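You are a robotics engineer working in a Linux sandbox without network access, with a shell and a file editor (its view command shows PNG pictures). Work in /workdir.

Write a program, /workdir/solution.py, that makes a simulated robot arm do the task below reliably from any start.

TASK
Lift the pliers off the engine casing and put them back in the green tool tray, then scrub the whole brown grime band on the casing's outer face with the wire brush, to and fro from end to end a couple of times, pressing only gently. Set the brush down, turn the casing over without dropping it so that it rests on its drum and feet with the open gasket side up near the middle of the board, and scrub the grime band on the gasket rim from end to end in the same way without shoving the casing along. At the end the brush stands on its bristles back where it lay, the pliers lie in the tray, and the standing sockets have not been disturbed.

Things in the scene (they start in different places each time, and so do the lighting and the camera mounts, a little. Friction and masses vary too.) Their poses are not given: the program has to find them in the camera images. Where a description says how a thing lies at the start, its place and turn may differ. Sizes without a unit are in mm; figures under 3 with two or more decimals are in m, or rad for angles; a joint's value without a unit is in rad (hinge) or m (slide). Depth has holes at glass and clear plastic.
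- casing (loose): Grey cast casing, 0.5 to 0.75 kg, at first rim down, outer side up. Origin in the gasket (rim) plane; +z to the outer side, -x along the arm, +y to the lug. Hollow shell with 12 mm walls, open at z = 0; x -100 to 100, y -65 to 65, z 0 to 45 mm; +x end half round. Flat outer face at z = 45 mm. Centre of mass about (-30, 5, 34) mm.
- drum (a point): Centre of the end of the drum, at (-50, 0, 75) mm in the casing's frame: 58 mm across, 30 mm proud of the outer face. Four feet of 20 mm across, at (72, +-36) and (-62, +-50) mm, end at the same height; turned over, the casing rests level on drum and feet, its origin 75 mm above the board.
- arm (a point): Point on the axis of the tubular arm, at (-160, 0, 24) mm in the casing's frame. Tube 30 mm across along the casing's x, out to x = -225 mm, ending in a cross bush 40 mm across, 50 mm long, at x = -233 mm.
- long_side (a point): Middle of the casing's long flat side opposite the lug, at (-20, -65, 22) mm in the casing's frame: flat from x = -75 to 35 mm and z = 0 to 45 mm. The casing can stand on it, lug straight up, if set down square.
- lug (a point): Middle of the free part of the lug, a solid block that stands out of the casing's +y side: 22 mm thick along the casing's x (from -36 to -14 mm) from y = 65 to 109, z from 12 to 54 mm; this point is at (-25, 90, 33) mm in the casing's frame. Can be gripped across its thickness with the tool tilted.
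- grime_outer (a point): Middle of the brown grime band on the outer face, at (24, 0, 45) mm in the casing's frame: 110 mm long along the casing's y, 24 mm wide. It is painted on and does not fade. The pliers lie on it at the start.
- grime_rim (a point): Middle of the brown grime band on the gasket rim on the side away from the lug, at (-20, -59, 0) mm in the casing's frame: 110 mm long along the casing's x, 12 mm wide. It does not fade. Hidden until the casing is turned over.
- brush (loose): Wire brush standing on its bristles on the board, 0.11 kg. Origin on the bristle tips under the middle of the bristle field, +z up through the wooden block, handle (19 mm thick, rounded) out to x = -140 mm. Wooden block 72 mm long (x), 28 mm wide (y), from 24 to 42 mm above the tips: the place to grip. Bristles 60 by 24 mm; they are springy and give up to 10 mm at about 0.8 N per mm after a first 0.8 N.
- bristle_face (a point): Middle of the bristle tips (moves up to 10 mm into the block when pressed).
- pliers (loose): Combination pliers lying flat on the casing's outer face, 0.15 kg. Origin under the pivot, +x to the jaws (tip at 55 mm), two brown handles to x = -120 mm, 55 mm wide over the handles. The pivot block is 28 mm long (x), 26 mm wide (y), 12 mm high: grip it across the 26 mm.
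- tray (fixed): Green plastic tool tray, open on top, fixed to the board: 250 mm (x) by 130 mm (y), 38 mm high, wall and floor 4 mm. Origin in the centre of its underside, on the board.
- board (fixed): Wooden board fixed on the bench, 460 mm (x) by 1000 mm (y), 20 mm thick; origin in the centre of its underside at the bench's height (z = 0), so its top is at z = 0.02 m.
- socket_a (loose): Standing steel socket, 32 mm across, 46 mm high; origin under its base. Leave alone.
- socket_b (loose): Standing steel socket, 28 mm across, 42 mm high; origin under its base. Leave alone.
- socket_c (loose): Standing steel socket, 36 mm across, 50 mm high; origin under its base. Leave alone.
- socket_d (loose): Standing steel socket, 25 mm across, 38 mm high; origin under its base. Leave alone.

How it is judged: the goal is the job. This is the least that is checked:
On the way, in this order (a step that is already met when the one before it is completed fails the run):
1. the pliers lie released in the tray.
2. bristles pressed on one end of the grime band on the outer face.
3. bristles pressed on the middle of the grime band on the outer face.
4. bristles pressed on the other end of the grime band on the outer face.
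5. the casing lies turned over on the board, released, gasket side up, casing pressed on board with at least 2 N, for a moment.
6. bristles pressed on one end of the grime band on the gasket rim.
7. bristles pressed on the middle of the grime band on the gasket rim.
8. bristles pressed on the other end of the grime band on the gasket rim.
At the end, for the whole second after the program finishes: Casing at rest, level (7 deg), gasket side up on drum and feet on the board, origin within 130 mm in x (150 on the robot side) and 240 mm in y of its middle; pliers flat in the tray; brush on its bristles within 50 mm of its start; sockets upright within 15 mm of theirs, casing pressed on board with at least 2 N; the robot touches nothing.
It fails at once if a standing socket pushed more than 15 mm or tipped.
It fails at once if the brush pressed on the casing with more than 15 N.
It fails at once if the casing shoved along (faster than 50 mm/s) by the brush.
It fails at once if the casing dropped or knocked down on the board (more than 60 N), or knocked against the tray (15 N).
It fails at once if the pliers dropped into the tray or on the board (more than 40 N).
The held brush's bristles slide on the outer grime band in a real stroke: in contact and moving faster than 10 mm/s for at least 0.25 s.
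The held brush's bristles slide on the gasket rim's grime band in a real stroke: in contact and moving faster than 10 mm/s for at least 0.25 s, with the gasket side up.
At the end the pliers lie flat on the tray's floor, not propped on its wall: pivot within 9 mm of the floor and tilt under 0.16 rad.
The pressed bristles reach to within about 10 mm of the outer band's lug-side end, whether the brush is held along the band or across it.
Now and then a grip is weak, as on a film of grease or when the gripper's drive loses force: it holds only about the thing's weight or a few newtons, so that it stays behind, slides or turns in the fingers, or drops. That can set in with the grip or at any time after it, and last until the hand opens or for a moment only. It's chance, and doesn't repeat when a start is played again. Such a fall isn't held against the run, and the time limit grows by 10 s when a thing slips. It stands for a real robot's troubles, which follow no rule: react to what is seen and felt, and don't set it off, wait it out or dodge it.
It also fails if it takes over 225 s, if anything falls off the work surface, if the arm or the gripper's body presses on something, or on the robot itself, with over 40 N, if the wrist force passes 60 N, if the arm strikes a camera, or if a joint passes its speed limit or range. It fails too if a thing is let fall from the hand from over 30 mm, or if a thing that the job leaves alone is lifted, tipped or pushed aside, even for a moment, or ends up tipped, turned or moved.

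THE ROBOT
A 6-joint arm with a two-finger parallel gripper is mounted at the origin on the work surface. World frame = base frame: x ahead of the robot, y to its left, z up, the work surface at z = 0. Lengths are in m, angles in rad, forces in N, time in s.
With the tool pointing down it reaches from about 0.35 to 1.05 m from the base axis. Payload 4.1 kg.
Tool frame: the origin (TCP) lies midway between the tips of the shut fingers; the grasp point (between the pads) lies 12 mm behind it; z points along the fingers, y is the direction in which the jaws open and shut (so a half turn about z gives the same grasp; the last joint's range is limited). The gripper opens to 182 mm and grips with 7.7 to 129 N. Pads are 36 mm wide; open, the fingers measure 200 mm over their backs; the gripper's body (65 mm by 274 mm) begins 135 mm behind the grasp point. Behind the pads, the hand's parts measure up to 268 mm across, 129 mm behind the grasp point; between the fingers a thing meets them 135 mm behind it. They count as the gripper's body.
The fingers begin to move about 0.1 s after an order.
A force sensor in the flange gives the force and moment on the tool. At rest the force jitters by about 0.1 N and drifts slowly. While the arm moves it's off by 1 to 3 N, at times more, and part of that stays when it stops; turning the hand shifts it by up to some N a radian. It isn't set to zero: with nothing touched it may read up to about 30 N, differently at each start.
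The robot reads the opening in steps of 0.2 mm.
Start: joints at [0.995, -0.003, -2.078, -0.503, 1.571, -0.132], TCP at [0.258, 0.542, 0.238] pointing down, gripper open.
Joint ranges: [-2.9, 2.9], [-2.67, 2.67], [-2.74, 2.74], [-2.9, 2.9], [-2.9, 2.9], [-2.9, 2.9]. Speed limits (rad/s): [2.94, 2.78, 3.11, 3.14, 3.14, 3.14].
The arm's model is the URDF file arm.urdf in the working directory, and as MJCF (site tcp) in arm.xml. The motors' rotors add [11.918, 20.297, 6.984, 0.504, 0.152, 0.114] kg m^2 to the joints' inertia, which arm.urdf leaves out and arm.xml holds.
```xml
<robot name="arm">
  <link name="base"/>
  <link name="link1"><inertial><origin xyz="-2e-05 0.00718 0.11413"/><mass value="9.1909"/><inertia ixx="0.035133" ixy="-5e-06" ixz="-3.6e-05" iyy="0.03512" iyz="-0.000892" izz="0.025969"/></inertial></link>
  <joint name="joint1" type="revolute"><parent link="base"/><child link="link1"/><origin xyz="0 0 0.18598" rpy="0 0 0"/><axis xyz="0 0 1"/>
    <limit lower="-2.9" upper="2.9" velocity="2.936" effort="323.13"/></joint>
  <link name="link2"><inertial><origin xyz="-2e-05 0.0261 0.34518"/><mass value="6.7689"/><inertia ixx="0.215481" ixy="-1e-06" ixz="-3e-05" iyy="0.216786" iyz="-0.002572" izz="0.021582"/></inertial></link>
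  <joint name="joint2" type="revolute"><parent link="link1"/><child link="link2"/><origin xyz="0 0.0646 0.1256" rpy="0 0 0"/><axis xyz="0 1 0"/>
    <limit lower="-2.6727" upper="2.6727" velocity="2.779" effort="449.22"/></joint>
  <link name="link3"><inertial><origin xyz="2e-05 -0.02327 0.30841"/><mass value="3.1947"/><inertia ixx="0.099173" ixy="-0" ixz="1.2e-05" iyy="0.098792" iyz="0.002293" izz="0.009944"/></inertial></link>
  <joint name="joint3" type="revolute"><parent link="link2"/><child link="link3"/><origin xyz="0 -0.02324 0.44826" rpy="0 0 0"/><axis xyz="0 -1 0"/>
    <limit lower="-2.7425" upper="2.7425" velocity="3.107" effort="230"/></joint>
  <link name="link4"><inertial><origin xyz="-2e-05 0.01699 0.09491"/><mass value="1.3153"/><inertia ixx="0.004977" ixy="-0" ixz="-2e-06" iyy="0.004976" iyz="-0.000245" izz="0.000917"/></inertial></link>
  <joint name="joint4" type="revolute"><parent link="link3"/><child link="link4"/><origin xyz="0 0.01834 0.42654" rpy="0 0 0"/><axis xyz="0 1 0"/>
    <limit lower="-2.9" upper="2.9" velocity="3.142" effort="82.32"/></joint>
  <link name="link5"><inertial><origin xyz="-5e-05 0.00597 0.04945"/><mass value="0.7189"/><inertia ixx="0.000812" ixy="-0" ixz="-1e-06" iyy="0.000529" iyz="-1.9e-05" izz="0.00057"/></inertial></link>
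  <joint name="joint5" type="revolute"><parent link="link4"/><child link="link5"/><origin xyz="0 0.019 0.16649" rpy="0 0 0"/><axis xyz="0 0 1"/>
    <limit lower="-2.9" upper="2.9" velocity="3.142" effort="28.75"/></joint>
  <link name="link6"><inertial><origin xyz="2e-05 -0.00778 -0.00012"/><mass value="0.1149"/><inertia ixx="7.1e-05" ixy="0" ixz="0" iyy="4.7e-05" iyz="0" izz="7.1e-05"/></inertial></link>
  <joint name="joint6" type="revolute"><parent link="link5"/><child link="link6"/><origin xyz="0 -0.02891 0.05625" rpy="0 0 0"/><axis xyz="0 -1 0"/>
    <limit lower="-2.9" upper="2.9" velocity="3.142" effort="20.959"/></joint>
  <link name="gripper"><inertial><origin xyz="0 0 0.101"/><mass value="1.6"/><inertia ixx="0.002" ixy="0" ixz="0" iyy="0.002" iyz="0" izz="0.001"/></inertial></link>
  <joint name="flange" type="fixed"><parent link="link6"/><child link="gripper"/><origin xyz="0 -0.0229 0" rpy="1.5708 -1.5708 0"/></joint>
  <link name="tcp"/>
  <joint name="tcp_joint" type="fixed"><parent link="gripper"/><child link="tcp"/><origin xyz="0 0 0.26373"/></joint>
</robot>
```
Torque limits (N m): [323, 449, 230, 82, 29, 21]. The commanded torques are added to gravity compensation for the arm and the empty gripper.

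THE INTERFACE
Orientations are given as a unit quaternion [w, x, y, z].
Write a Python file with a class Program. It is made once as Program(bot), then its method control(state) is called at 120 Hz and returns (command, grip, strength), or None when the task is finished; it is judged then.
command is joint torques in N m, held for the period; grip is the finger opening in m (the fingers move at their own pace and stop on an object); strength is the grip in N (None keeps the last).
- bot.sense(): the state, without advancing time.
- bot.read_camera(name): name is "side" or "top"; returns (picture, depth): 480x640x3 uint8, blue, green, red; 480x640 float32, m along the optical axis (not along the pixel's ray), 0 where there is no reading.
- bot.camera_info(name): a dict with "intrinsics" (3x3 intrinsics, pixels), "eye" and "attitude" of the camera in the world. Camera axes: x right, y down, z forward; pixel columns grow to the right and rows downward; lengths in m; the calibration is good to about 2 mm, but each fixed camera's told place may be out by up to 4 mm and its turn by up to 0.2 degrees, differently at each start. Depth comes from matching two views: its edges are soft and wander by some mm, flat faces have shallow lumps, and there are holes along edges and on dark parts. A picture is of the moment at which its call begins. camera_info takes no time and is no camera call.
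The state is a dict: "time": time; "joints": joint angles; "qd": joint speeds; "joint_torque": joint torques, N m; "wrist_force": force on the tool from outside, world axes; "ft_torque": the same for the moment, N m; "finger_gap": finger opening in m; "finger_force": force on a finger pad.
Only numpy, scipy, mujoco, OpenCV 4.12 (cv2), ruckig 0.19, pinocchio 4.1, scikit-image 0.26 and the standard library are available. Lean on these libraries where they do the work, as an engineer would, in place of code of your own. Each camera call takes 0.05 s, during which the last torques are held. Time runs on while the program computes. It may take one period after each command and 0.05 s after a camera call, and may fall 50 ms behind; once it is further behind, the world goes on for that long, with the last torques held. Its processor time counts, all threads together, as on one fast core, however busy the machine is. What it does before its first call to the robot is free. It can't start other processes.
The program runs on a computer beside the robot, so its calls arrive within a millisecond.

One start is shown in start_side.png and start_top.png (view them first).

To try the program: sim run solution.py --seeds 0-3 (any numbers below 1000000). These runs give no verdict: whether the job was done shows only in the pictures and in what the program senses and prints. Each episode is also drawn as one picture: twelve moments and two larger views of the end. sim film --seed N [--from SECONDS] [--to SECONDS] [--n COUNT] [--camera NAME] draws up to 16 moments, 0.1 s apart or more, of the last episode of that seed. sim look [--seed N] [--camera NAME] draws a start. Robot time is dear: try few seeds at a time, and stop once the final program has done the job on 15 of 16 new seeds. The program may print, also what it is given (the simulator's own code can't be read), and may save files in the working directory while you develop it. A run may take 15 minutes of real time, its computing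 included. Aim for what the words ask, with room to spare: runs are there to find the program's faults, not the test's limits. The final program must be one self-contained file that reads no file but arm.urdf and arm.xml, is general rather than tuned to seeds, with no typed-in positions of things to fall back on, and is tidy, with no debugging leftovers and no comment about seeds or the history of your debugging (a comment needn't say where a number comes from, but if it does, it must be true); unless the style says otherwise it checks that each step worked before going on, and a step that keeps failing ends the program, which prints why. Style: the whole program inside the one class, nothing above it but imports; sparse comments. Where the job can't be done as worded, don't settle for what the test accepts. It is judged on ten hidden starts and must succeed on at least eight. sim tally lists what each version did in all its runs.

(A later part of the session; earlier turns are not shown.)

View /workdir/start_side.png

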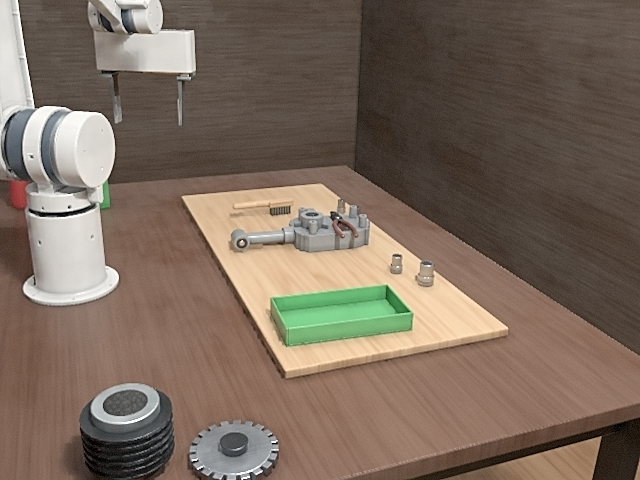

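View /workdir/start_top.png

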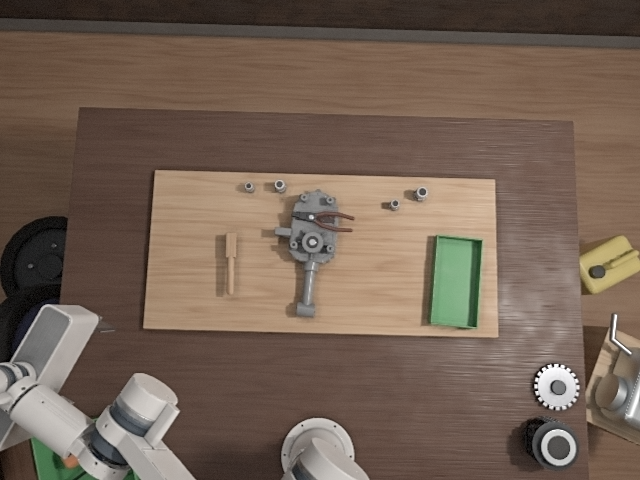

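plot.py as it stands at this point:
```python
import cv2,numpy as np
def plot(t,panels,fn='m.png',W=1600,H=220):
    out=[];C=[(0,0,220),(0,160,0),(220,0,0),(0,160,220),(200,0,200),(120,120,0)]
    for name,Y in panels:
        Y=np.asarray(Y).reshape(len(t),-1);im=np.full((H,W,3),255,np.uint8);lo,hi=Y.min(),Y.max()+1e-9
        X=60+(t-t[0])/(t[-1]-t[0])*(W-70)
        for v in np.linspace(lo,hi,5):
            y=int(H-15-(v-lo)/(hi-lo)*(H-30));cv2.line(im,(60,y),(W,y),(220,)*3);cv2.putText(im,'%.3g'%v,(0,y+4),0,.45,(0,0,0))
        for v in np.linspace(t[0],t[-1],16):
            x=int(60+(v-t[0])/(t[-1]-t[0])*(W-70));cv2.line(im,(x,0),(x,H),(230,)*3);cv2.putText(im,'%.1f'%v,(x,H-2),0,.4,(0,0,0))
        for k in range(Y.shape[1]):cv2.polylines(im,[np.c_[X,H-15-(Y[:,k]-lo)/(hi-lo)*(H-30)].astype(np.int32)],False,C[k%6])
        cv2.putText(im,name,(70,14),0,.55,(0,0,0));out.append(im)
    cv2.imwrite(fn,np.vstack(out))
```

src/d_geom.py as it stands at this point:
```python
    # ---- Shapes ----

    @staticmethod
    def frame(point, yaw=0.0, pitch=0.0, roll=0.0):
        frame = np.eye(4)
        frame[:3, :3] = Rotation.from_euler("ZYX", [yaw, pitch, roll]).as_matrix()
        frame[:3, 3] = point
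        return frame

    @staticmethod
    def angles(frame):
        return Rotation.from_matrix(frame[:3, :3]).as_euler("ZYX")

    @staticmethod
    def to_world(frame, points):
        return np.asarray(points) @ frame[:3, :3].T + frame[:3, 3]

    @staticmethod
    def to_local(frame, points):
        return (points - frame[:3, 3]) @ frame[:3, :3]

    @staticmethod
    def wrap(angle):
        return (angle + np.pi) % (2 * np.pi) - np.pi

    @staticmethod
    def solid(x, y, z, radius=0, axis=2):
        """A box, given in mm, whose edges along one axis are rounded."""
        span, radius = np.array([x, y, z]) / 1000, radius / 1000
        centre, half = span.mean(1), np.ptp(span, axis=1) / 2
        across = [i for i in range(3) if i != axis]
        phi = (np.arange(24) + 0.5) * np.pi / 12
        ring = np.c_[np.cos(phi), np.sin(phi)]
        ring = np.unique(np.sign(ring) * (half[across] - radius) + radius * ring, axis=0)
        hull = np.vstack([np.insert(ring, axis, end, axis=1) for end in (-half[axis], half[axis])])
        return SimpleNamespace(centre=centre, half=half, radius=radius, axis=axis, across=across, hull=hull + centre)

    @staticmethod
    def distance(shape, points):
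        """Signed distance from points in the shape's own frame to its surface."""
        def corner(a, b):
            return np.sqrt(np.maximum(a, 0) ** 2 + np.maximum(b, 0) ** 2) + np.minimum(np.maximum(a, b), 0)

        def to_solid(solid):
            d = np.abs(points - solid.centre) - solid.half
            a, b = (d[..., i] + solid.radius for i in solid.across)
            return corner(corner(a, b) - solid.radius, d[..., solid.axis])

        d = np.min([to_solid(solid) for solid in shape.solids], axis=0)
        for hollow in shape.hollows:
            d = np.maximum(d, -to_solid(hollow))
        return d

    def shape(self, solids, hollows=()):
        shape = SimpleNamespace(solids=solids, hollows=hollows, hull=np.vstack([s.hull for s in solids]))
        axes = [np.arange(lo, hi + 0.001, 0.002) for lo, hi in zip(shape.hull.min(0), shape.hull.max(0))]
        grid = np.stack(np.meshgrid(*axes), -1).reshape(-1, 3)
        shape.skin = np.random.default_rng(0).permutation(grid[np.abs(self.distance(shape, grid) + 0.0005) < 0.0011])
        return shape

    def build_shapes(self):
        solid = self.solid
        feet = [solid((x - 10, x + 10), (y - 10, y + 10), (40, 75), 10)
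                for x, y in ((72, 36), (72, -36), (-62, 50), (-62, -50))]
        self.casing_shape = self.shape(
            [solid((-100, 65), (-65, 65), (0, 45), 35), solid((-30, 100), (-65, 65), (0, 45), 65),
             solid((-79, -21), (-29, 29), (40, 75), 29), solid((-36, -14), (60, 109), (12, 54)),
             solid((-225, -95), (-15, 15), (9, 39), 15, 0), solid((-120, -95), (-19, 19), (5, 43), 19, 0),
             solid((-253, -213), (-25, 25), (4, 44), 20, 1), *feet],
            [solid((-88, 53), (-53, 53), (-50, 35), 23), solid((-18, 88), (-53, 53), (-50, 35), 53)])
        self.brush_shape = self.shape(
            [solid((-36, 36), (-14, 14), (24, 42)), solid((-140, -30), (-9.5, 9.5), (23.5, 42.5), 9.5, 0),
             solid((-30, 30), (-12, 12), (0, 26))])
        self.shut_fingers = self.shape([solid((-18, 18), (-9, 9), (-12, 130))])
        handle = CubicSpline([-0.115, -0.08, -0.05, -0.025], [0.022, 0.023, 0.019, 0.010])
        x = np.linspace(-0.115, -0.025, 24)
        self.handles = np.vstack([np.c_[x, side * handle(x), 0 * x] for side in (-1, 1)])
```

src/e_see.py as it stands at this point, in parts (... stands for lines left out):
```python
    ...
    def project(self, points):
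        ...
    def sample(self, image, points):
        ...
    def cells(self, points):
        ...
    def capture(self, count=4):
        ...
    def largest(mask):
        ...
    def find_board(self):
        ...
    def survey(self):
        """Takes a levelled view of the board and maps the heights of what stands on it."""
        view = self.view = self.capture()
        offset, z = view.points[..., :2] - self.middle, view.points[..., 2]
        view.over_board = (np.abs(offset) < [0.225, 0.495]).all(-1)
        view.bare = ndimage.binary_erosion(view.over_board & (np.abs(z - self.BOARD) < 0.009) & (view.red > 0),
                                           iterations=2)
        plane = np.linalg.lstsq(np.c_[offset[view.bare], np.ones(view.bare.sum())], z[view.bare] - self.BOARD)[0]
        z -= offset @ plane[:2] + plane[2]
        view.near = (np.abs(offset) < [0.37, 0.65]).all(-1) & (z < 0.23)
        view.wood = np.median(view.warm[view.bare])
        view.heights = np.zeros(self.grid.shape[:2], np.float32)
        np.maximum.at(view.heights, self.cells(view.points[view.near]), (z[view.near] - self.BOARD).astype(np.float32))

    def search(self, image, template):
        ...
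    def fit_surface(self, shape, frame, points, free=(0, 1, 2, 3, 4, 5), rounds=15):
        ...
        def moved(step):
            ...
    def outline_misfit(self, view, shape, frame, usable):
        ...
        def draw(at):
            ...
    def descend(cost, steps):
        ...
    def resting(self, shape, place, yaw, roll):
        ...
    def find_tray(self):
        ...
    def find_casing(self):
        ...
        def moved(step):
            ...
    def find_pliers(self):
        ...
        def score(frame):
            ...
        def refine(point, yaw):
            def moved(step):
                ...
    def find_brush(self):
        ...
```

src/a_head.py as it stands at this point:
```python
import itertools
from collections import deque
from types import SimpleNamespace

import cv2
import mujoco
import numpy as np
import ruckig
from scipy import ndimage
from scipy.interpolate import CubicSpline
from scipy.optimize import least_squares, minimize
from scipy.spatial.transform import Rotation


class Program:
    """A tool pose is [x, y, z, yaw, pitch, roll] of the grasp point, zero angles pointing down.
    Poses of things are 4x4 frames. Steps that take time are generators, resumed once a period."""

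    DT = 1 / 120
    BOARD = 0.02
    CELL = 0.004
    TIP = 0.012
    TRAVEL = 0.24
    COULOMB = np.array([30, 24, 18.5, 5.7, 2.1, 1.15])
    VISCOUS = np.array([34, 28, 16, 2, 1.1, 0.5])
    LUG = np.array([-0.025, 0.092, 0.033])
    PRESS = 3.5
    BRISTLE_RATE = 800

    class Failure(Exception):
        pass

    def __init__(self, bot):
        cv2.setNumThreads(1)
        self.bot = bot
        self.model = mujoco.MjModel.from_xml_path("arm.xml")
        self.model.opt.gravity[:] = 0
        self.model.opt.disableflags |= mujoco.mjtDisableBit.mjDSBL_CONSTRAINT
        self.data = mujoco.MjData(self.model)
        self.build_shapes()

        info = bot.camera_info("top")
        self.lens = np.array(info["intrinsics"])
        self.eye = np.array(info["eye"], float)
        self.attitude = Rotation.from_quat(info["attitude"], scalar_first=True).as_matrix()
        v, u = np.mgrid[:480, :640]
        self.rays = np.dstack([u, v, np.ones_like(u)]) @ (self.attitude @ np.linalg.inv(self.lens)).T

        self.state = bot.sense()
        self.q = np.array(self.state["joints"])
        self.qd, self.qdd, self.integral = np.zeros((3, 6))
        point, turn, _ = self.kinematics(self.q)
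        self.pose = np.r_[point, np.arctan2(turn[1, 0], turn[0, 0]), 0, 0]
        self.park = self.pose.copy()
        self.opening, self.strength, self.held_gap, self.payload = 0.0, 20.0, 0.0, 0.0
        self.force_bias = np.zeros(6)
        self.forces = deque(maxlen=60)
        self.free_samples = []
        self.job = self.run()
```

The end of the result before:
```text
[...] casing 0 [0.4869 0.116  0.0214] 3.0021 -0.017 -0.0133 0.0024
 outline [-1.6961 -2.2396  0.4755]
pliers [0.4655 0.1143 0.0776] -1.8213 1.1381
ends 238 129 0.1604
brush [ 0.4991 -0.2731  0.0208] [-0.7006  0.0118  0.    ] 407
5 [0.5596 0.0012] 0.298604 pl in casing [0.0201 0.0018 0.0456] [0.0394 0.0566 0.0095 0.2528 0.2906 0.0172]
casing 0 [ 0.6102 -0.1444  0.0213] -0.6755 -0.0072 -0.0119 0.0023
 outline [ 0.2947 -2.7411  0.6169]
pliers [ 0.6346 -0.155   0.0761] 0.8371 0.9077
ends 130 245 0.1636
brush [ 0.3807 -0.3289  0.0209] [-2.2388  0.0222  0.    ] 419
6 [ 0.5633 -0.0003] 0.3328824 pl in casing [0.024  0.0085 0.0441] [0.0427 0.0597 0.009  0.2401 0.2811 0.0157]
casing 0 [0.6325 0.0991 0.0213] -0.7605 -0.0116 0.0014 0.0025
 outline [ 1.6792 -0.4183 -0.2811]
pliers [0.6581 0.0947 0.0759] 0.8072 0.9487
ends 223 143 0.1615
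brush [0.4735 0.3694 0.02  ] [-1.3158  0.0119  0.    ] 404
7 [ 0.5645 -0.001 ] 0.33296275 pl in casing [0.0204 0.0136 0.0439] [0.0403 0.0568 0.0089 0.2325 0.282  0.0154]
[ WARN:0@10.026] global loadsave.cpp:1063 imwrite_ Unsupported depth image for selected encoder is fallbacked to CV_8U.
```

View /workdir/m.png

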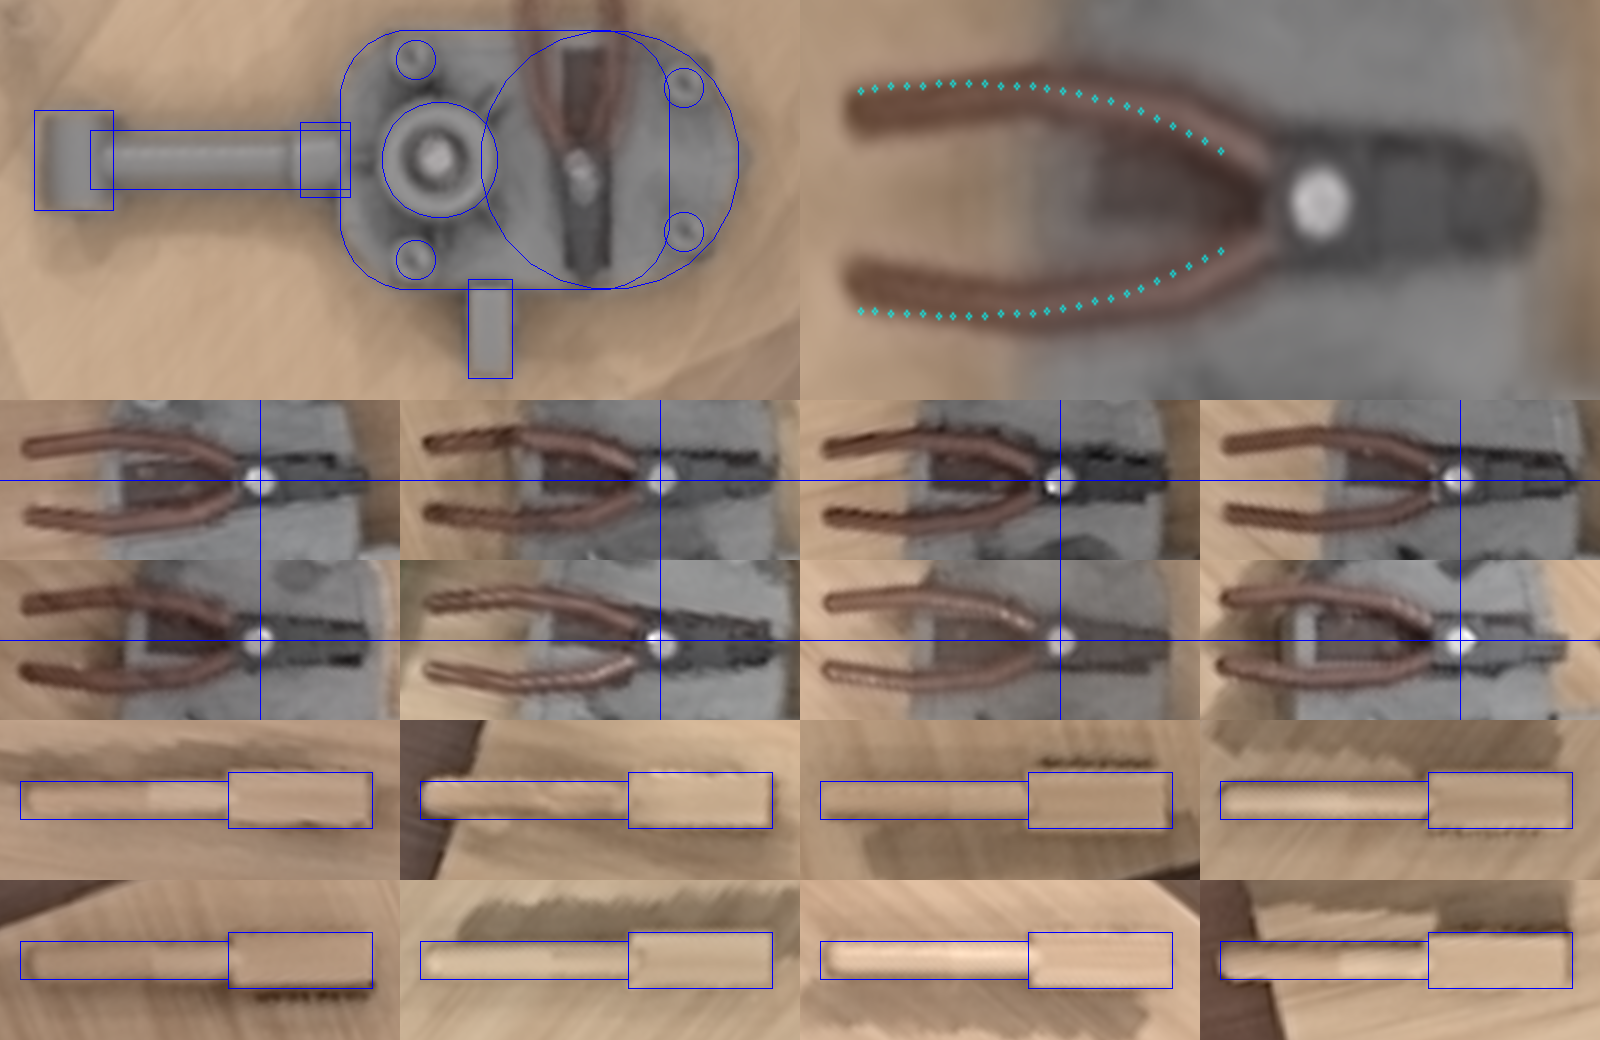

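```bash
cd /workdir; python - <<'E'
s=open('src/d_geom.py').read()
s=s.replace("(0, 45), 35)","(0, 45), 43)").replace("(-50, 35), 23)","(-50, 35), 31)").replace("20, 1), *feet]","20, 1), *feet, *bosses]")
s=s.replace("        self.casing_shape =","        bosses = [solid((x - 7, x + 7), (y - 7, y + 7), (0, 45), 7) for x, y in ((99, 0), (80, 45), (80, -45))]\n        self.casing_shape =")
s=s.replace("[-0.115, -0.08, -0.05, -0.025], [0.022, 0.023, 0.019, 0.010]","[-0.115, -0.08, -0.045, -0.025], [0.017, 0.0215, 0.0185, 0.011]")
s=s.replace("        handle = Cubic","""        self.tray_shape = self.shape([solid((-125, 125), (-65, 65), (0, 38))])
        self.pliers_shape = self.shape([solid((-14, 55), (-13, 13), (0, 12)), solid((-120, -14), (-27, 27), (0, 12), 10)])
        handle = Cubic""")
open('src/d_geom.py','w').write(s)
s=open('src/e_see.py').read()
s=s.replace('''        view.heights = np.zeros(self.grid.shape[:2], np.float32)
        np.maximum.at(view.heights, self.cells(view.points[view.near]), (z[view.near] - self.BOARD).astype(np.float32))
''','').replace("Takes a levelled view of the board and maps the heights of what stands on it.","Takes a view whose heights are levelled by the bare board.")
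s+='''    def find_sockets(self):
        """Whatever stands on the board and is none of the other things."""
        view = self.view
        rest = (np.abs(view.points[..., :2] - self.middle) < [0.24, 0.5]).all(-1) & view.near
        rest &= view.points[..., 2] > self.BOARD + 0.024
        for shape, frame in ((self.casing_shape, self.casing), (self.tray_shape, self.tray),
                             (self.brush_shape, self.brush), (self.pliers_shape, self.pliers)):
            rest[rest] = self.distance(shape, self.to_local(frame, view.points[rest])) > 0.012
        labels, count = ndimage.label(rest)
        blobs = [view.points[labels == i + 1] for i in range(count)]
        sockets = [blob[:, :2].mean(0) for blob in blobs if len(blob) > 12]
        self.note('sockets', [len(b) for b in blobs], np.ravel(sockets))  #D
        if len(sockets) < 4:
            raise self.Failure("not all four sockets are in view")
        return np.array(sockets)

    def room_around(self, *things):
        """A map of the distance to the nearest socket or other given (shape, frame)."""
        taken = np.zeros(self.grid.shape[:2], bool)
        for shape, frame in things:
            taken[self.cells(self.to_world(frame, shape.skin))] = True
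        room = np.linalg.norm(self.grid[:, :, None] - self.sockets, axis=-1).min(-1) - 0.019
        return np.minimum(room, ndimage.distance_transform_edt(~taken) * self.CELL) if things else room

'''
open('src/e_see.py','w').write(s)
s=open('src/a_head.py').read()
s=s.replace(", self.payload = 0.0, 20.0, 0.0, 0.0"," = 0.0, 20.0, 0.0")
s=s.replace('''    class Failure(Exception):
        pass
''','''    class Failure(Exception):
        """Ends the program."""

    class Setback(Exception):
        """Ends one try at a step."""
''')
open('src/a_head.py','w').write(s)
E
cat > src/c_move.py <<'E'
    # ---- Moving ----

    def kinematics(self, q):
        self.data.qpos[:] = q
        mujoco.mj_kinematics(self.model, self.data)
        mujoco.mj_comPos(self.model, self.data)
        turn = self.data.site_xmat[0].reshape(3, 3) * [1, -1, -1]
        point = self.data.site_xpos[0] + self.TIP * turn[:, 2]
        jacobian = np.empty((6, 6))
        mujoco.mj_jac(self.model, self.data, jacobian[:3], jacobian[3:], point, self.model.site_bodyid[0])
        return point, turn, jacobian

    def solve(self, poses, margin=0.04):
        """Joint angles along a path, or None if it is out of reach or brings the hand near the base."""
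        poses = np.array(poses)
        bearing = np.arctan2(poses[0, 1], poses[0, 0]) - 0.15
        q = np.array([bearing, 0.2, -2.0, -0.63, 1.57, bearing - poses[0, 3]])
        joints, error, quat = [], np.empty(6), np.empty(4)
        for pose, wanted in zip(poses, Rotation.from_euler("ZYX", poses[:, 3:]).as_matrix()):
            for _ in range(30):
                point, turn, jacobian = self.kinematics(q)
                error[:3] = pose[:3] - point
                mujoco.mju_mat2Quat(quat, (wanted @ turn.T).ravel())
                mujoco.mju_quat2Vel(error[3:], quat, 1)
                if error @ error < 1e-11:
                    break
                step = np.linalg.solve(jacobian, error)
                q = q + step * min(1, 0.4 / np.abs(step).max())
            else:
                return None
            if (np.abs(q) > self.model.jnt_range[:, 1] - margin).any() or q[2] > -0.3 or not 0.3 < q[4] < 2.8:
                return None
            shoulder, wrist = self.data.xpos[2], self.data.xpos[4]
            beside_base = np.hypot(*wrist[:2]) < 0.16 + margin / 2 and wrist[2] < shoulder[2] + margin / 4
            if beside_base or wrist[2] < 0.14 + margin / 2:
                return None
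            joints.append(q)
        return np.array(joints)

    @staticmethod
    def line(start, end):
        change = np.abs(end - start)
        return np.linspace(start, end, 4 + int(max(change[:3].max() / 0.03, change[3:].max() / 0.2)))

    @staticmethod
    def at_height(pose, z):
        return np.r_[pose[:2], z, pose[3:]]

    @staticmethod
    def raised(poses, rise):
        return poses + np.array([0, 0, rise, 0, 0, 0])

    def backed(self, pose, distance):
        return np.r_[self.to_world(self.frame(pose[:3], *pose[3:]), [0, 0, distance]), pose[3:]]

    def windings(self, frames):
        """The tool poses for a run of hand frames, for each whole turn that the last joint might allow."""
        frames = np.array(frames)
        poses = np.c_[frames[:, :3, 3], np.unwrap(Rotation.from_matrix(frames[:, :3, :3]).as_euler("ZYX"), axis=0)]
        for turns in (-1, 0, 1):
            wound = poses + [0, 0, 0, 2 * np.pi * turns, 0, 0]
            if np.abs(np.arctan2(wound[:, 1], wound[:, 0]) - wound[:, 3]).max() < 3.2:
                yield wound

    def wait(self, seconds):
        for _ in range(round(seconds / self.DT)):
            yield

    def force(self, periods=20):
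        return np.mean(list(self.forces)[-periods:], axis=0)

    def follow(self, poses, speed, stop=None):
        """Moves along a path from rest to rest; returns False if stop() cut it short."""
        joints = self.solve(poses, margin=0.015)
        if joints is None:
            raise self.Setback("a move is out of reach")
        yield
        steps = np.diff(poses, axis=0)
        times = np.r_[0, np.cumsum(1e-5 + np.max([np.linalg.norm(steps[:, :3], axis=1) / speed,
                                                  np.linalg.norm(steps[:, 3:], axis=1) / (5 * speed),
                                                  np.abs(np.diff(joints, axis=0)).max(1) / 1.7], axis=0))]
        spline = CubicSpline(times, np.c_[joints, poses])
        clock, now, then = ruckig.Ruckig(1, self.DT), ruckig.InputParameter(1), ruckig.OutputParameter(1)
        ramp = min(10.0, 1.7 / np.sqrt(speed))
        now.target_position, now.max_velocity, now.max_acceleration, now.max_jerk = [times[-1]], [1], [ramp], [8 * ramp]
        rest, stopped, bumped, result = self.force(6), False, False, ruckig.Result.Working
        while result == ruckig.Result.Working:
            bumped = bumped or np.linalg.norm(self.force(3) - rest) > 22
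            if not stopped and (bumped or stop and stop()):
                stopped = True
                now.control_interface = ruckig.ControlInterface.Velocity
                now.max_acceleration, now.max_jerk = [2.5 / speed], [80 / speed]
            result = clock.update(now, then)
            then.pass_to_input(now)
            at, rate, gain = then.new_position[0], then.new_velocity[0], then.new_acceleration[0]
            self.q, self.pose = np.split(spline(at), 2)
            slope = spline(at, 1)[:6]
            self.qd, self.qdd = slope * rate, slope * gain + spline(at, 2)[:6] * rate ** 2
            yield
        self.qd, self.qdd = np.zeros((2, 6))
        if bumped:
            raise self.Setback("the hand met something")
        return not stopped

    def move(self, pose, speed, stop=None):
        return (yield from self.follow(self.line(self.pose, pose), speed, stop))

    def touch(self, pose, speed, limit):
        """Moves towards a pose until something pushes back with the given force; returns whether it did."""
        yield from self.wait(0.2)
        rest, back = self.force(15), self.pose[:3] - pose[:3]
        back /= np.linalg.norm(back) + 1e-9
        return not (yield from self.move(pose, speed, lambda: (self.force(3) - rest) @ back > limit))

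    def travel(self, pose):
        """Takes the empty hand over everything, in an arc about the base, and down to a pose."""
        height = self.to_world(self.casing, self.casing_shape.hull)[:, 2].max() + 0.06
        if self.pose[2] < height - 0.005:
            yield from self.move(self.at_height(self.pose, height), 0.3)
        ends = np.array([self.pose, self.at_height(pose, max(pose[2], height))])
        path = self.line(*ends)
        radius = np.linspace(*np.hypot(ends[:, 0], ends[:, 1]), len(path))
        radius += np.sin(np.linspace(0, np.pi, len(path))) * max(0, 0.5 - radius.mean())
        bearing = np.linspace(*np.arctan2(ends[:, 1], ends[:, 0]), len(path))
        path[:, 0], path[:, 1] = radius * np.cos(bearing), radius * np.sin(bearing)
        yield from self.follow(path, 0.6)
        if pose[2] < height:
            yield from self.move(pose, 0.25)

    def fingers(self, opening, strength=20.0):
        self.opening, self.strength = opening, strength
        yield from self.wait(0.15)
        gaps = deque(maxlen=15)
        for _ in self.wait(3):
            gaps.append(self.state["finger_gap"])
            if len(gaps) == gaps.maxlen and np.ptp(gaps) < 0.0003:
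                break
            yield

    def grasp(self, pose, width, play, strength, approach):
        self.opening = width + play
        yield from self.travel(self.backed(pose, approach))
        yield from self.touch(pose, 0.045, 3.5)
        if np.linalg.norm(self.pose[:3] - pose[:3]) > 0.003:
            raise self.Setback("the fingers landed on something")
        yield from self.fingers(0.0, 12.0)
        yield from self.fingers(0.0, strength)
        self.held_gap = self.state["finger_gap"]
        self.note('grasp', self.held_gap, self.state['finger_force'], self.force())  #D
        if abs(self.held_gap - width) > 0.005:
            raise self.Setback("the fingers did not close on the place to grip")

    def lost(self):
        return self.state["finger_gap"] < self.held_gap - 0.004

    def release(self, play=0.016):
        gap = self.state["finger_gap"]
        yield from self.fingers(gap + 0.002)
        yield from self.fingers(gap + play)
        yield from self.move(self.backed(self.pose, 0.045), 0.12)

E
cat > src/b_task.py <<'E'
    def control(self, state):
        self.state = state
        _, turn, _ = self.kinematics(state["joints"])
        self.bias_map = np.c_[turn, np.eye(3)]
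        self.forces.append(state["wrist_force"] - self.bias_map @ self.force_bias)
        try:
            next(self.job)
        except StopIteration:
            print(f"Done after {state['time']:.0f} s.")
            return None
        except (self.Failure, self.Setback) as reason:
            print(f"Stopped: {reason}.")
            return None
        return self.torque(), self.opening, self.strength

    def torque(self):
        """Computed torque with an integral term and friction feed-forward."""
        error, omega = self.q - self.state["joints"], 38
        moving = np.abs(self.qd).max() > 0
        self.integral = np.clip(self.integral + error * self.DT * (7 if moving else 3), -0.03, 0.03)
        self.data.qpos[:], self.data.qvel[:] = self.state["joints"], self.qd
        self.data.qacc[:] = self.qdd + omega ** 2 * (error + self.integral) + 1.6 * omega * (self.qd - self.state["qd"])
        mujoco.mj_inverse(self.model, self.data)
        return self.data.qfrc_inverse + self.COULOMB * np.tanh(self.qd / 0.001) + self.VISCOUS * self.qd

    # ---- The job ----

    def run(self):
        self.find_board()
        self.survey()
        self.find_casing()
        yield from self.calibrate()
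        self.find_casing()
        self.tray, self.pliers, self.brush = self.find_tray(), self.find_pliers(), self.find_brush()
        self.sockets = self.find_sockets()
        self.brush_home = self.frame([*self.brush[:2, 3], self.BOARD], self.angles(self.brush)[0])
        yield from self.persist("putting the pliers in the tray", self.stow_pliers)
        yield from self.clean("outer", [[0.024, -0.05, 0.045], [0.024, 0.05, 0.045]])
        yield from self.persist("turning the casing over", self.turn_casing, tries=8)
        yield from self.clean("rim", [[-0.07, -0.059, 0], [0.03, -0.059, 0]])

    def persist(self, name, step, tries=4):
        """Repeats a step until it reports that it is done."""
        for _ in range(tries):
            self.note('==', name)  #D
            try:
                if (yield from step()):
                    return
            except self.Setback as reason:
                print(f"{self.state['time']:.0f} s, {name}: {reason}.")
                if not np.allclose(self.pose, self.park, atol=0.01):
                    yield from self.release(0.016 if self.opening == 0 else 0.002)
                yield from self.look()
        raise self.Failure(f"{name} did not work in {tries} tries")

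    def look(self):
        yield from self.travel(self.park)
        yield from self.wait(0.1)
        self.survey()
        self.find_casing()
        yield

    def calibrate(self):
        """Shows the shut fingers to the top camera in two tilted poses over bare board. That gives
        the error in the camera's place, and on the way the offsets of the force sensor."""
        bare = ndimage.distance_transform_edt(self.view.bare)
        spots = self.grid[::5, ::5].reshape(-1, 2)
        spots = np.c_[spots, np.full(len(spots), 0.155)]
        comparisons, maps, readings = [], [], []
        for yaw in (0.8, -0.8):
            axis = self.to_world(self.frame([0, 0, 0], yaw, 0.9), np.outer([-0.03, 0, 0.03, 0.065], [0, 0, 1]))
            room = self.sample(bare, spots[:, None] + axis).min(1)
            spot = spots[np.argmax(np.minimum(room, 13) - 8 * np.linalg.norm(spots[:, :2] - self.middle, axis=1))]
            for _ in itertools.chain(self.travel(np.r_[spot, yaw, 0.9, 0]), self.wait(0.25)):
                maps.append(self.bias_map)
                readings.append(self.state["wrist_force"])
                yield
            hand = np.eye(4)
            hand[:3, 3], hand[:3, :3], _ = self.kinematics(self.state["joints"])
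            tip, _, root, _ = np.rint(self.project(spot + axis)).astype(int)
            usable = (cv2.line(np.zeros(bare.shape, np.uint8), tip, root, 1, 22) > 0) & (bare > 1)
            comparisons.append((self.outline_misfit(self.capture(2), self.shut_fingers, hand, usable), hand))
        self.force_bias = np.linalg.lstsq(np.vstack(maps), np.concatenate(readings))[0]

        def misfit(shift):
            return sum(np.sum(compare(self.frame([*-shift, 0]) @ hand) ** 2) for compare, hand in comparisons)

        shift = self.descend(misfit, [0.004] * 2).x
        self.note('calib', shift * 1000, self.middle + shift, misfit(shift), self.force_bias)  #D
        if np.linalg.norm(shift) > 0.016:
            raise self.Failure("the camera does not see the fingers where they should be")
        for positions in (self.eye[:2], self.middle, self.grid, self.view.points[..., :2]):
            positions += shift

    # ---- Pliers and brush ----

    def sweeps(self, start, goal, bows):
        """Runs of frames from one frame to another: turning either way, straight or bowed towards the robot."""
        first, last = (np.r_[frame[:3, 3], self.angles(frame)] for frame in (start, goal))
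        last[3:] = first[3:] + self.wrap(last[3:] - first[3:])
        turn = last[3] - first[3]
        for extra in (0, -2 * np.pi * np.sign(turn))[:1 + int(abs(turn) > 1.2)]:
            for bow in bows:
                values = np.linspace(first, last + [0, 0, 0, extra, 0, 0], 25)
                values[:, :2] += np.outer(np.sin(np.linspace(0, np.pi, 25)), bow)
                frames = np.tile(np.eye(4), (25, 1, 1))
                frames[:, :3, 3], frames[:, :3, :3] = values[:, :3], Rotation.from_euler("ZYX", values[:, 3:]).as_matrix()
                yield frames, 0.05 * abs(turn + extra) + 0.5 * np.linalg.norm(bow)

    @staticmethod
    def swept(frames, points):
        return points @ frames[:, :3, :3].transpose(0, 2, 1) + frames[:, None, :3, 3]

    def plan_carry(self, shape, start, grips, goals):
        """Chooses a grip (a hand frame on the thing), a goal (the frames that the thing must reach,
        the first being where it arrives) and a way between that keeps away from the sockets.
        Returns the pose to grasp in, the path aloft and the goal's poses."""
        room, options = self.room_around(), []
        for goal in goals:
            ends = np.array([start, goal[0]])
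            ends[:, 2, 3] = max(self.BOARD + 0.095, start[2, 3] + 0.02)
            for frames, cost in self.sweeps(*ends, bows=[(0, 0), (-0.06, 0), (-0.12, 0), (0.06, 0)]):
                points = self.swept(frames, shape.skin[:80])
                cost += 20 * np.maximum(0.07 - room[self.cells(points)].min(1), 0).mean()
                for grip in grips:
                    lean = np.arccos(min(1, (start @ grip)[2, 2]))
                    options.append((cost + 3 * lean, np.array([start, *frames, *goal]) @ grip, len(goal)))
        for _, hands, count in sorted(options, key=lambda option: option[0]):
            for poses in self.windings(hands):
                if self.solve(poses) is not None:
                    return poses[0], poses[1:-count], poses[-count:]
        raise self.Setback("no grip is within reach")

    def carry(self, path):
        if not ((yield from self.move(path[0], 0.12, self.lost)) and (yield from self.follow(path, 0.25, self.lost))):
            raise self.Setback("it slipped out of the fingers")

    def set_down(self, pose):
        if not (yield from self.touch(self.raised(pose, 0.008), 0.08, 4)):
            yield from self.touch(self.raised(pose, -0.002), 0.012, 2)
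        self.note('set down', (self.pose[2] - pose[2]) * 1000)  #D
        yield from self.release()

    def stow_pliers(self):
        for level in (self.BOARD + 0.045, self.BOARD, 0):
            if abs(self.pliers[2, 3] - level) < 0.006:
                self.pliers[2, 3] = level
        grips = [self.frame([0.003, 0, self.TIP + 0.002], yaw) for yaw in (0, np.pi)]
        goals = [[self.tray @ self.frame([0, 0, 0.004], yaw) @ self.frame([0.032, 0, 0])] for yaw in (0, np.pi)]
        pick, path, (place,) = self.plan_carry(self.pliers_shape, self.pliers, grips, goals)
        yield from self.grasp(pick, 0.026, 0.014, 50.0, 0.042)
        yield from self.carry(path)
        yield from self.set_down(place)
        yield from self.look()
        self.pliers = self.find_pliers()
        in_tray = self.to_local(self.tray, self.to_world(self.pliers, self.pliers_shape.hull))
        self.note('in tray', np.abs(in_tray).max(0))  #D
        if (np.abs(in_tray) > [0.121, 0.063, 0.023]).any():
            raise self.Setback("the pliers do not lie flat in the tray")
        return True

    def clean(self, name, band):
        yield from self.persist(f"scrubbing the {name} band", lambda: self.scrub(band))

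    def scrub(self, band):
        ends = self.to_world(self.casing, band)
        heading = np.arctan2(*(ends[1] - ends[0])[1::-1])
        self.brush = self.find_brush()
        start = self.frame([*self.brush[:2, 3], self.BOARD], self.angles(self.brush)[0])
        grips = [self.frame([-0.008, 0, 0.036], yaw, pitch) for yaw in (0, np.pi) for pitch in (0, -0.25, 0.25)]
        goals = [[self.frame(end, yaw) for end in ends] for yaw in (heading, heading + np.pi)]
        pick, path, stroke = self.plan_carry(self.brush_shape, start, grips, goals)
        yield from self.grasp(pick, 0.028, 0.02, 50.0, 0.03)
        yield from self.carry(path)
        scrubbed = yield from self.strokes(stroke)
        yield from self.carry(path[::-1])
        yield from self.set_down(pick)
        yield from self.look()
        self.brush = self.find_brush()
        return scrubbed

    def strokes(self, ends):
        """Presses the bristles on and runs them to and fro twice; returns whether they stayed pressed.
        The force is read at rest, at the ends; in between, the springy bristles keep it at a fixed height."""
        if (yield from self.touch(self.raised(ends[0], 0.005), 0.05, 3)):
            return False
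        yield from self.wait(0.35)
        rest = self.force(30)[2]
        depth = (self.PRESS - 0.8) / self.BRISTLE_RATE
        yield from self.move(self.raised(ends[0], -depth), 0.012, lambda: self.force(3)[2] - rest > 6)
        for end in ends[[1, 0, 1, 0]]:
            yield from self.wait(0.25)
            self.note('press', self.force()[2] - rest)  #D
            yield from self.move(self.raised(end, -depth), 0.04, lambda: self.force(3)[2] - rest > 9 or self.lost())
        yield from self.wait(0.25)
        self.note('press', self.force()[2] - rest)  #D
        return True

    # ---- Casing ----

    def rolling(self, frame, share=1.0):
        """The casing's frames as it tips a quarter turn onward over its lower edge away from the lug."""
        edge = np.array([0, -0.065, 0.075 * self.quarter])
        return np.array([frame @ self.frame(edge, roll=angle) @ self.frame(-edge)
                         for angle in np.linspace(0, share * np.pi / 2, 13)])

    def lug_grips(self, lean):
        """Hand frames across the lug, leaning from the casing's present top towards the side that rises."""
        angle = self.quarter * np.pi / 2 + lean
        return [self.frame(self.LUG, side * np.pi / 2, side * angle) for side in (1, -1)]

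    def turning_places(self, room):
        """Places with room to tip the casing over, the best first, each with its cost."""
        shape, roll = self.casing_shape, self.quarter * np.pi / 2
        base = self.resting(shape, [0, 0], 0, roll)
        frames = self.rolling(base)[::3] if self.quarter < 2 else base[None]
        points = self.swept(frames, np.vstack([shape.hull[::3], shape.skin[:250], self.open_fingers(np.pi / 4)]))
        footprint = np.unique(np.round(points[points[..., 2] < self.BOARD + 0.06][:, :2] / 0.012), axis=0) * 0.012
        origins = frames[[0, -1], :2, 3]
        final = np.array([0, (-0.205, -0.14, 0)[self.quarter]])
        offsets = np.mgrid[-0.11:0.091:0.02, -0.3:0.301:0.025].reshape(2, -1).T
        places = []
        for skew, half in itertools.product(np.arange(-0.75, 0.76, 0.25), (0, np.pi)):
            turn = self.frame([0, 0, 0], skew + half)[:2, :2].T
            clear = room[self.cells(self.middle + offsets[:, None] + footprint @ turn)].min(1)
            good = (clear > 0.018) & (np.abs(offsets[:, None] + origins @ turn)[..., 0] < 0.115).all(1)
            if self.quarter:
                good &= (np.abs(offsets + final @ turn + [0.01, 0]) < [0.105, 0.17]).all(1)
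            cost = (6 * np.maximum(0.06 - clear, 0) + np.linalg.norm((offsets + final @ turn) * [1, 0.6], axis=1)
                    + 0.4 * np.linalg.norm(self.middle + offsets - self.casing[:2, 3], axis=1) + 0.15 * skew ** 2)
            for i in sorted(np.flatnonzero(good), key=cost.__getitem__)[:12:3]:
                places.append((cost[i], self.frame([*self.middle + offsets[i], 0], skew + half) @ base))
        return sorted(places, key=lambda place: place[0])

    def open_fingers(self, lean):
        """Points on the fingers, open about the lug, in the casing's frame."""
        points = list(itertools.product((-0.018, 0.018), (-0.029, 0, 0.029), np.arange(-0.012, 0.08, 0.015)))
        return self.to_world(self.lug_grips(lean)[0], points)

    def plan_turn(self):
        """Plans one grip on the lug: carry the casing to a free place, just off the board if nothing
        is in the way, and tip it a quarter turn. Where the slanted grip that this needs is out of
        reach, an upright grip only carries it there. Returns the grasp, the carry and the tipping."""
        room = self.room_around((self.tray_shape, self.tray), (self.brush_shape, self.brush))
        body = np.vstack([self.casing_shape.hull[::3], self.casing_shape.skin[:250]])

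        def clearance(frames, points):
            points = self.swept(frames, points)
            return np.where(points[..., 2] < self.BOARD + 0.06, room[self.cells(points)], 1).min()

        holds = []
        for lean, tips, cost in ((np.pi / 4, True, 0), (0.6, True, 0.1), (0.1, False, 0.5), (-0.25, False, 0.7)):
            if tips and (self.quarter == 2 or not self.level):
                continue
            lean *= -1 if self.quarter == 2 else 1
            if clearance(self.casing[None], self.open_fingers(lean)) > 0.004:
                holds += [(grip, tips, cost) for grip in self.lug_grips(lean)
                          if any(self.solve([self.backed(pose, 0.05), pose]) is not None
                                 for (pose,) in self.windings([self.casing @ grip]))]
        needed = min(0.018, max(0.006, clearance(self.casing[None], body) - 0.004))
        options = []
        for place_cost, place in self.turning_places(room):
            tipping = self.rolling(place)
            for frames, way_cost in self.sweeps(self.casing, place, [(0, 0), (-0.05, 0), (-0.1, 0), (0, 0.06), (0, -0.06)]):
                clear = clearance(frames, body)
                low = self.level and clear >= needed
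                cost = place_cost + way_cost + (6 * max(0.04 - clear, 0) if low else 1)
                options += [(cost + extra, frames, tipping if tips else tipping[:1], grip, low) for grip, tips, extra in holds]
        for cost, frames, tipping, grip, low in sorted(options, key=lambda option: option[0]):
            for poses in self.windings(np.vstack([frames, tipping]) @ grip):
                path, tip = np.split(poses, [len(frames)])
                path = self.raised(path, self.HOVER if low else 0.07)
                ends = [self.backed(pose, 0.05) for pose in poses[[0, -1]]]
                if all(self.solve(part) is not None for part in (ends[:1], tip[:1], ends[1:], tip, path)):
                    self.note('plan', cost, low, len(tip), poses[0], tip[0], tip[-1])  #D
                    return poses[0], path, tip
        raise self.Setback("there is no way to move the casing within reach")

    def turn_casing(self):
        pick, path, tip = self.plan_turn()
        yield from self.grasp(pick, 0.022, 0.018, 120.0, 0.05)
        yield from self.move(self.raised(pick, self.HOVER), 0.03, self.lost)
        yield from self.wait(0.2)
        self.note('weight', self.force())  #D
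        held = ((yield from self.move(path[0], 0.08, self.lost)) and (yield from self.follow(path, 0.13, self.lost))
                and (yield from self.move(self.raised(tip[0], self.HOVER), 0.05, self.lost)))
        if held and len(tip) > 1:
            held = yield from self.follow(self.raised(tip, self.HOVER), 0.1, self.lost)
        if not held:
            raise self.Setback("the casing slipped")
        self.note('weight', self.force())  #D
        yield from self.touch(self.raised(tip[-1], -0.006), 0.008, 5)
        self.note('down', (self.pose[2] - tip[-1][2]) * 1000)  #D
        yield from self.release()
        yield from self.look()
        return self.quarter == 2 and self.level and (np.abs(self.casing[:2, 3] - self.middle + [0.01, 0]) < [0.125, 0.21]).all()

E
sed -i 's/    TRAVEL = 0.24/    HOVER = 0.007/; /free_samples/d' src/a_head.py
cat > src/z_dev.py <<'E'

import pickle,traceback,time
np.set_printoptions(precision=3,suppress=True,linewidth=200)
Base=Program
class Program(Base):
    def __init__(s,bot):
        s.log=[];s.shots=[]
        class B:
            sense=staticmethod(bot.sense);camera_info=staticmethod(bot.camera_info)
            @staticmethod
            def read_camera(n):
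                r=bot.read_camera(n);s.shots.append((n,s.state['time'],s.state['joints'],r));return r
        s.key='%05d'%(int(abs(bot.camera_info('top')['eye'][0])*1e7)%100000);print('key',s.key)
        super().__init__(B)
    def note(s,*a): print('%.1f'%s.state['time'],*[round(float(x),4) if isinstance(x,(float,np.floating)) else x for x in a])
    def inject(s,r): return r
    def control(s,st):
        try: r=super().control(st)
        except Exception: print(traceback.format_exc());r=None
        p=s.kinematics(st['joints'])[0]
        s.log.append(np.r_[st['time'],s.pose,s.pose[:3]-p,s.forces[-1],st['finger_gap'],st['finger_force'],s.q-st['joints'],st['ft_torque'],s.strength*(s.opening==0),st['joints']])
        if r is None: pickle.dump(dict(log=np.array(s.log),shots=s.shots,top_i=s.bot.camera_info('top'),side_i=s.bot.camera_info('side'),eye=s.eye),open(f'data/run_{s.key}.pkl','wb'))
        return r and s.inject(r)
E
cat > build.sh <<'E'
cat src/a_head.py src/b_task.py src/c_move.py src/d_geom.py src/e_see.py > body.py
cat body.py src/z_dev.py > dev.py
grep -v '#D$' body.py | sed -e :a -e '/^\n*$/{$d;N;ba' -e '}' > solution.py
E
cat > pl.py <<'E'
import sys,pickle,numpy as np
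from plot import plot
L=pickle.load(open(f'data/run_{sys.argv[1]}.pkl','rb'))['log'];a,b=(map(float,sys.argv[2:4]) if len(sys.argv)>2 else (9,999));L=L[(L[:,0]>a)&(L[:,0]<b)]
plot(L[:,0],[('z',L[:,3]),('err mm',L[:,7:10]*1e3),('F',L[:,10:13]),('gap',L[:,13]),('ff',L[:,[14,24]]),('eq',L[:,15:21]*1e3),('T',L[:,21:24])],H=190)
E
sh build.sh; time sim run dev.py --seeds 0
```

```text
seed 0: stopped at 27.67 s: the force at the wrist passed 60 N (27.67 s, 2.28 s of it while the program computed)
  peaks (forces smoothed over 0.04 s; joint_speed as a share of its limit): {'wrist_N': 64.32, 'joint_speed': 0.53}
  printed:
    key 44173
    0.5 casing 0 [ 0.477 -0.013  0.021] -3.0537 -0.0034 -0.0042 0.0024
    0.5  outline [-0.883 -2.607  1.132]
    4.6 calib [-2.516 -0.984] [ 0.557 -0.   ] 16.4613 [ 10.941   2.904  -0.33    3.277   0.922 -17.939]
    4.6 casing 0 [ 0.475 -0.014  0.021] -3.0537 -0.0034 -0.0042 0.0024
    4.6  outline [-0.883 -2.607  1.132]
    4.6 pliers [ 0.451 -0.034  0.077] -1.4296 1.1878
    4.6 ends 226 156 0.1675
    4.6 brush [ 0.417 -0.25   0.02 ] [1.414 0.015 0.   ] 439
    4.6 sockets [75, 34, 58, 119, 1, 3, 1, 1, 1, 1, 1, 4, 1, 2, 4, 2] [ 0.74   0.104  0.749 -0.194  0.73  -0.275  0.699  0.203]
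    4.6 == putting the pliers in the tray
    5 s, putting the pliers in the tray: the hand met something.
    8.3 casing 0 [ 0.474 -0.015  0.021] -3.0525 -0.0051 -0.003 0.0024
    8.3  outline [-0.263 -2.372  0.843]
    8.8 == putting the pliers in the tray
    13.0 grasp 0.0259 23.5489 [ 0.11   1.803 -0.27 ]
    18.4 set down -0.105
    22.0 casing 0 [ 0.475 -0.015  0.02 ] -3.0471 0.0022 -0.017 0.0019
    22.0  outline [-0.459 -0.5   -0.007]
    22.4 pliers [ 0.62  -0.497  0.014] -0.1223 0.6366
    22.4 in tray [0.238 0.863 0.018]
    22 s, putting the pliers in the tray: the pliers do not lie flat in the tray.
    22.8 casing 0 [ 0.475 -0.015  0.02 ] -3.0526 0.0013 -0.0206 0.0019
    22.8  outline [-0.705 -0.793  0.505]
    23.2 == putting the pliers in the tray
seed 0 drawn, picture: /workdir/pics/film_11_0.png
1 run

real	0m41.635s
user	0m0.035s
sys	0m0.013s
```

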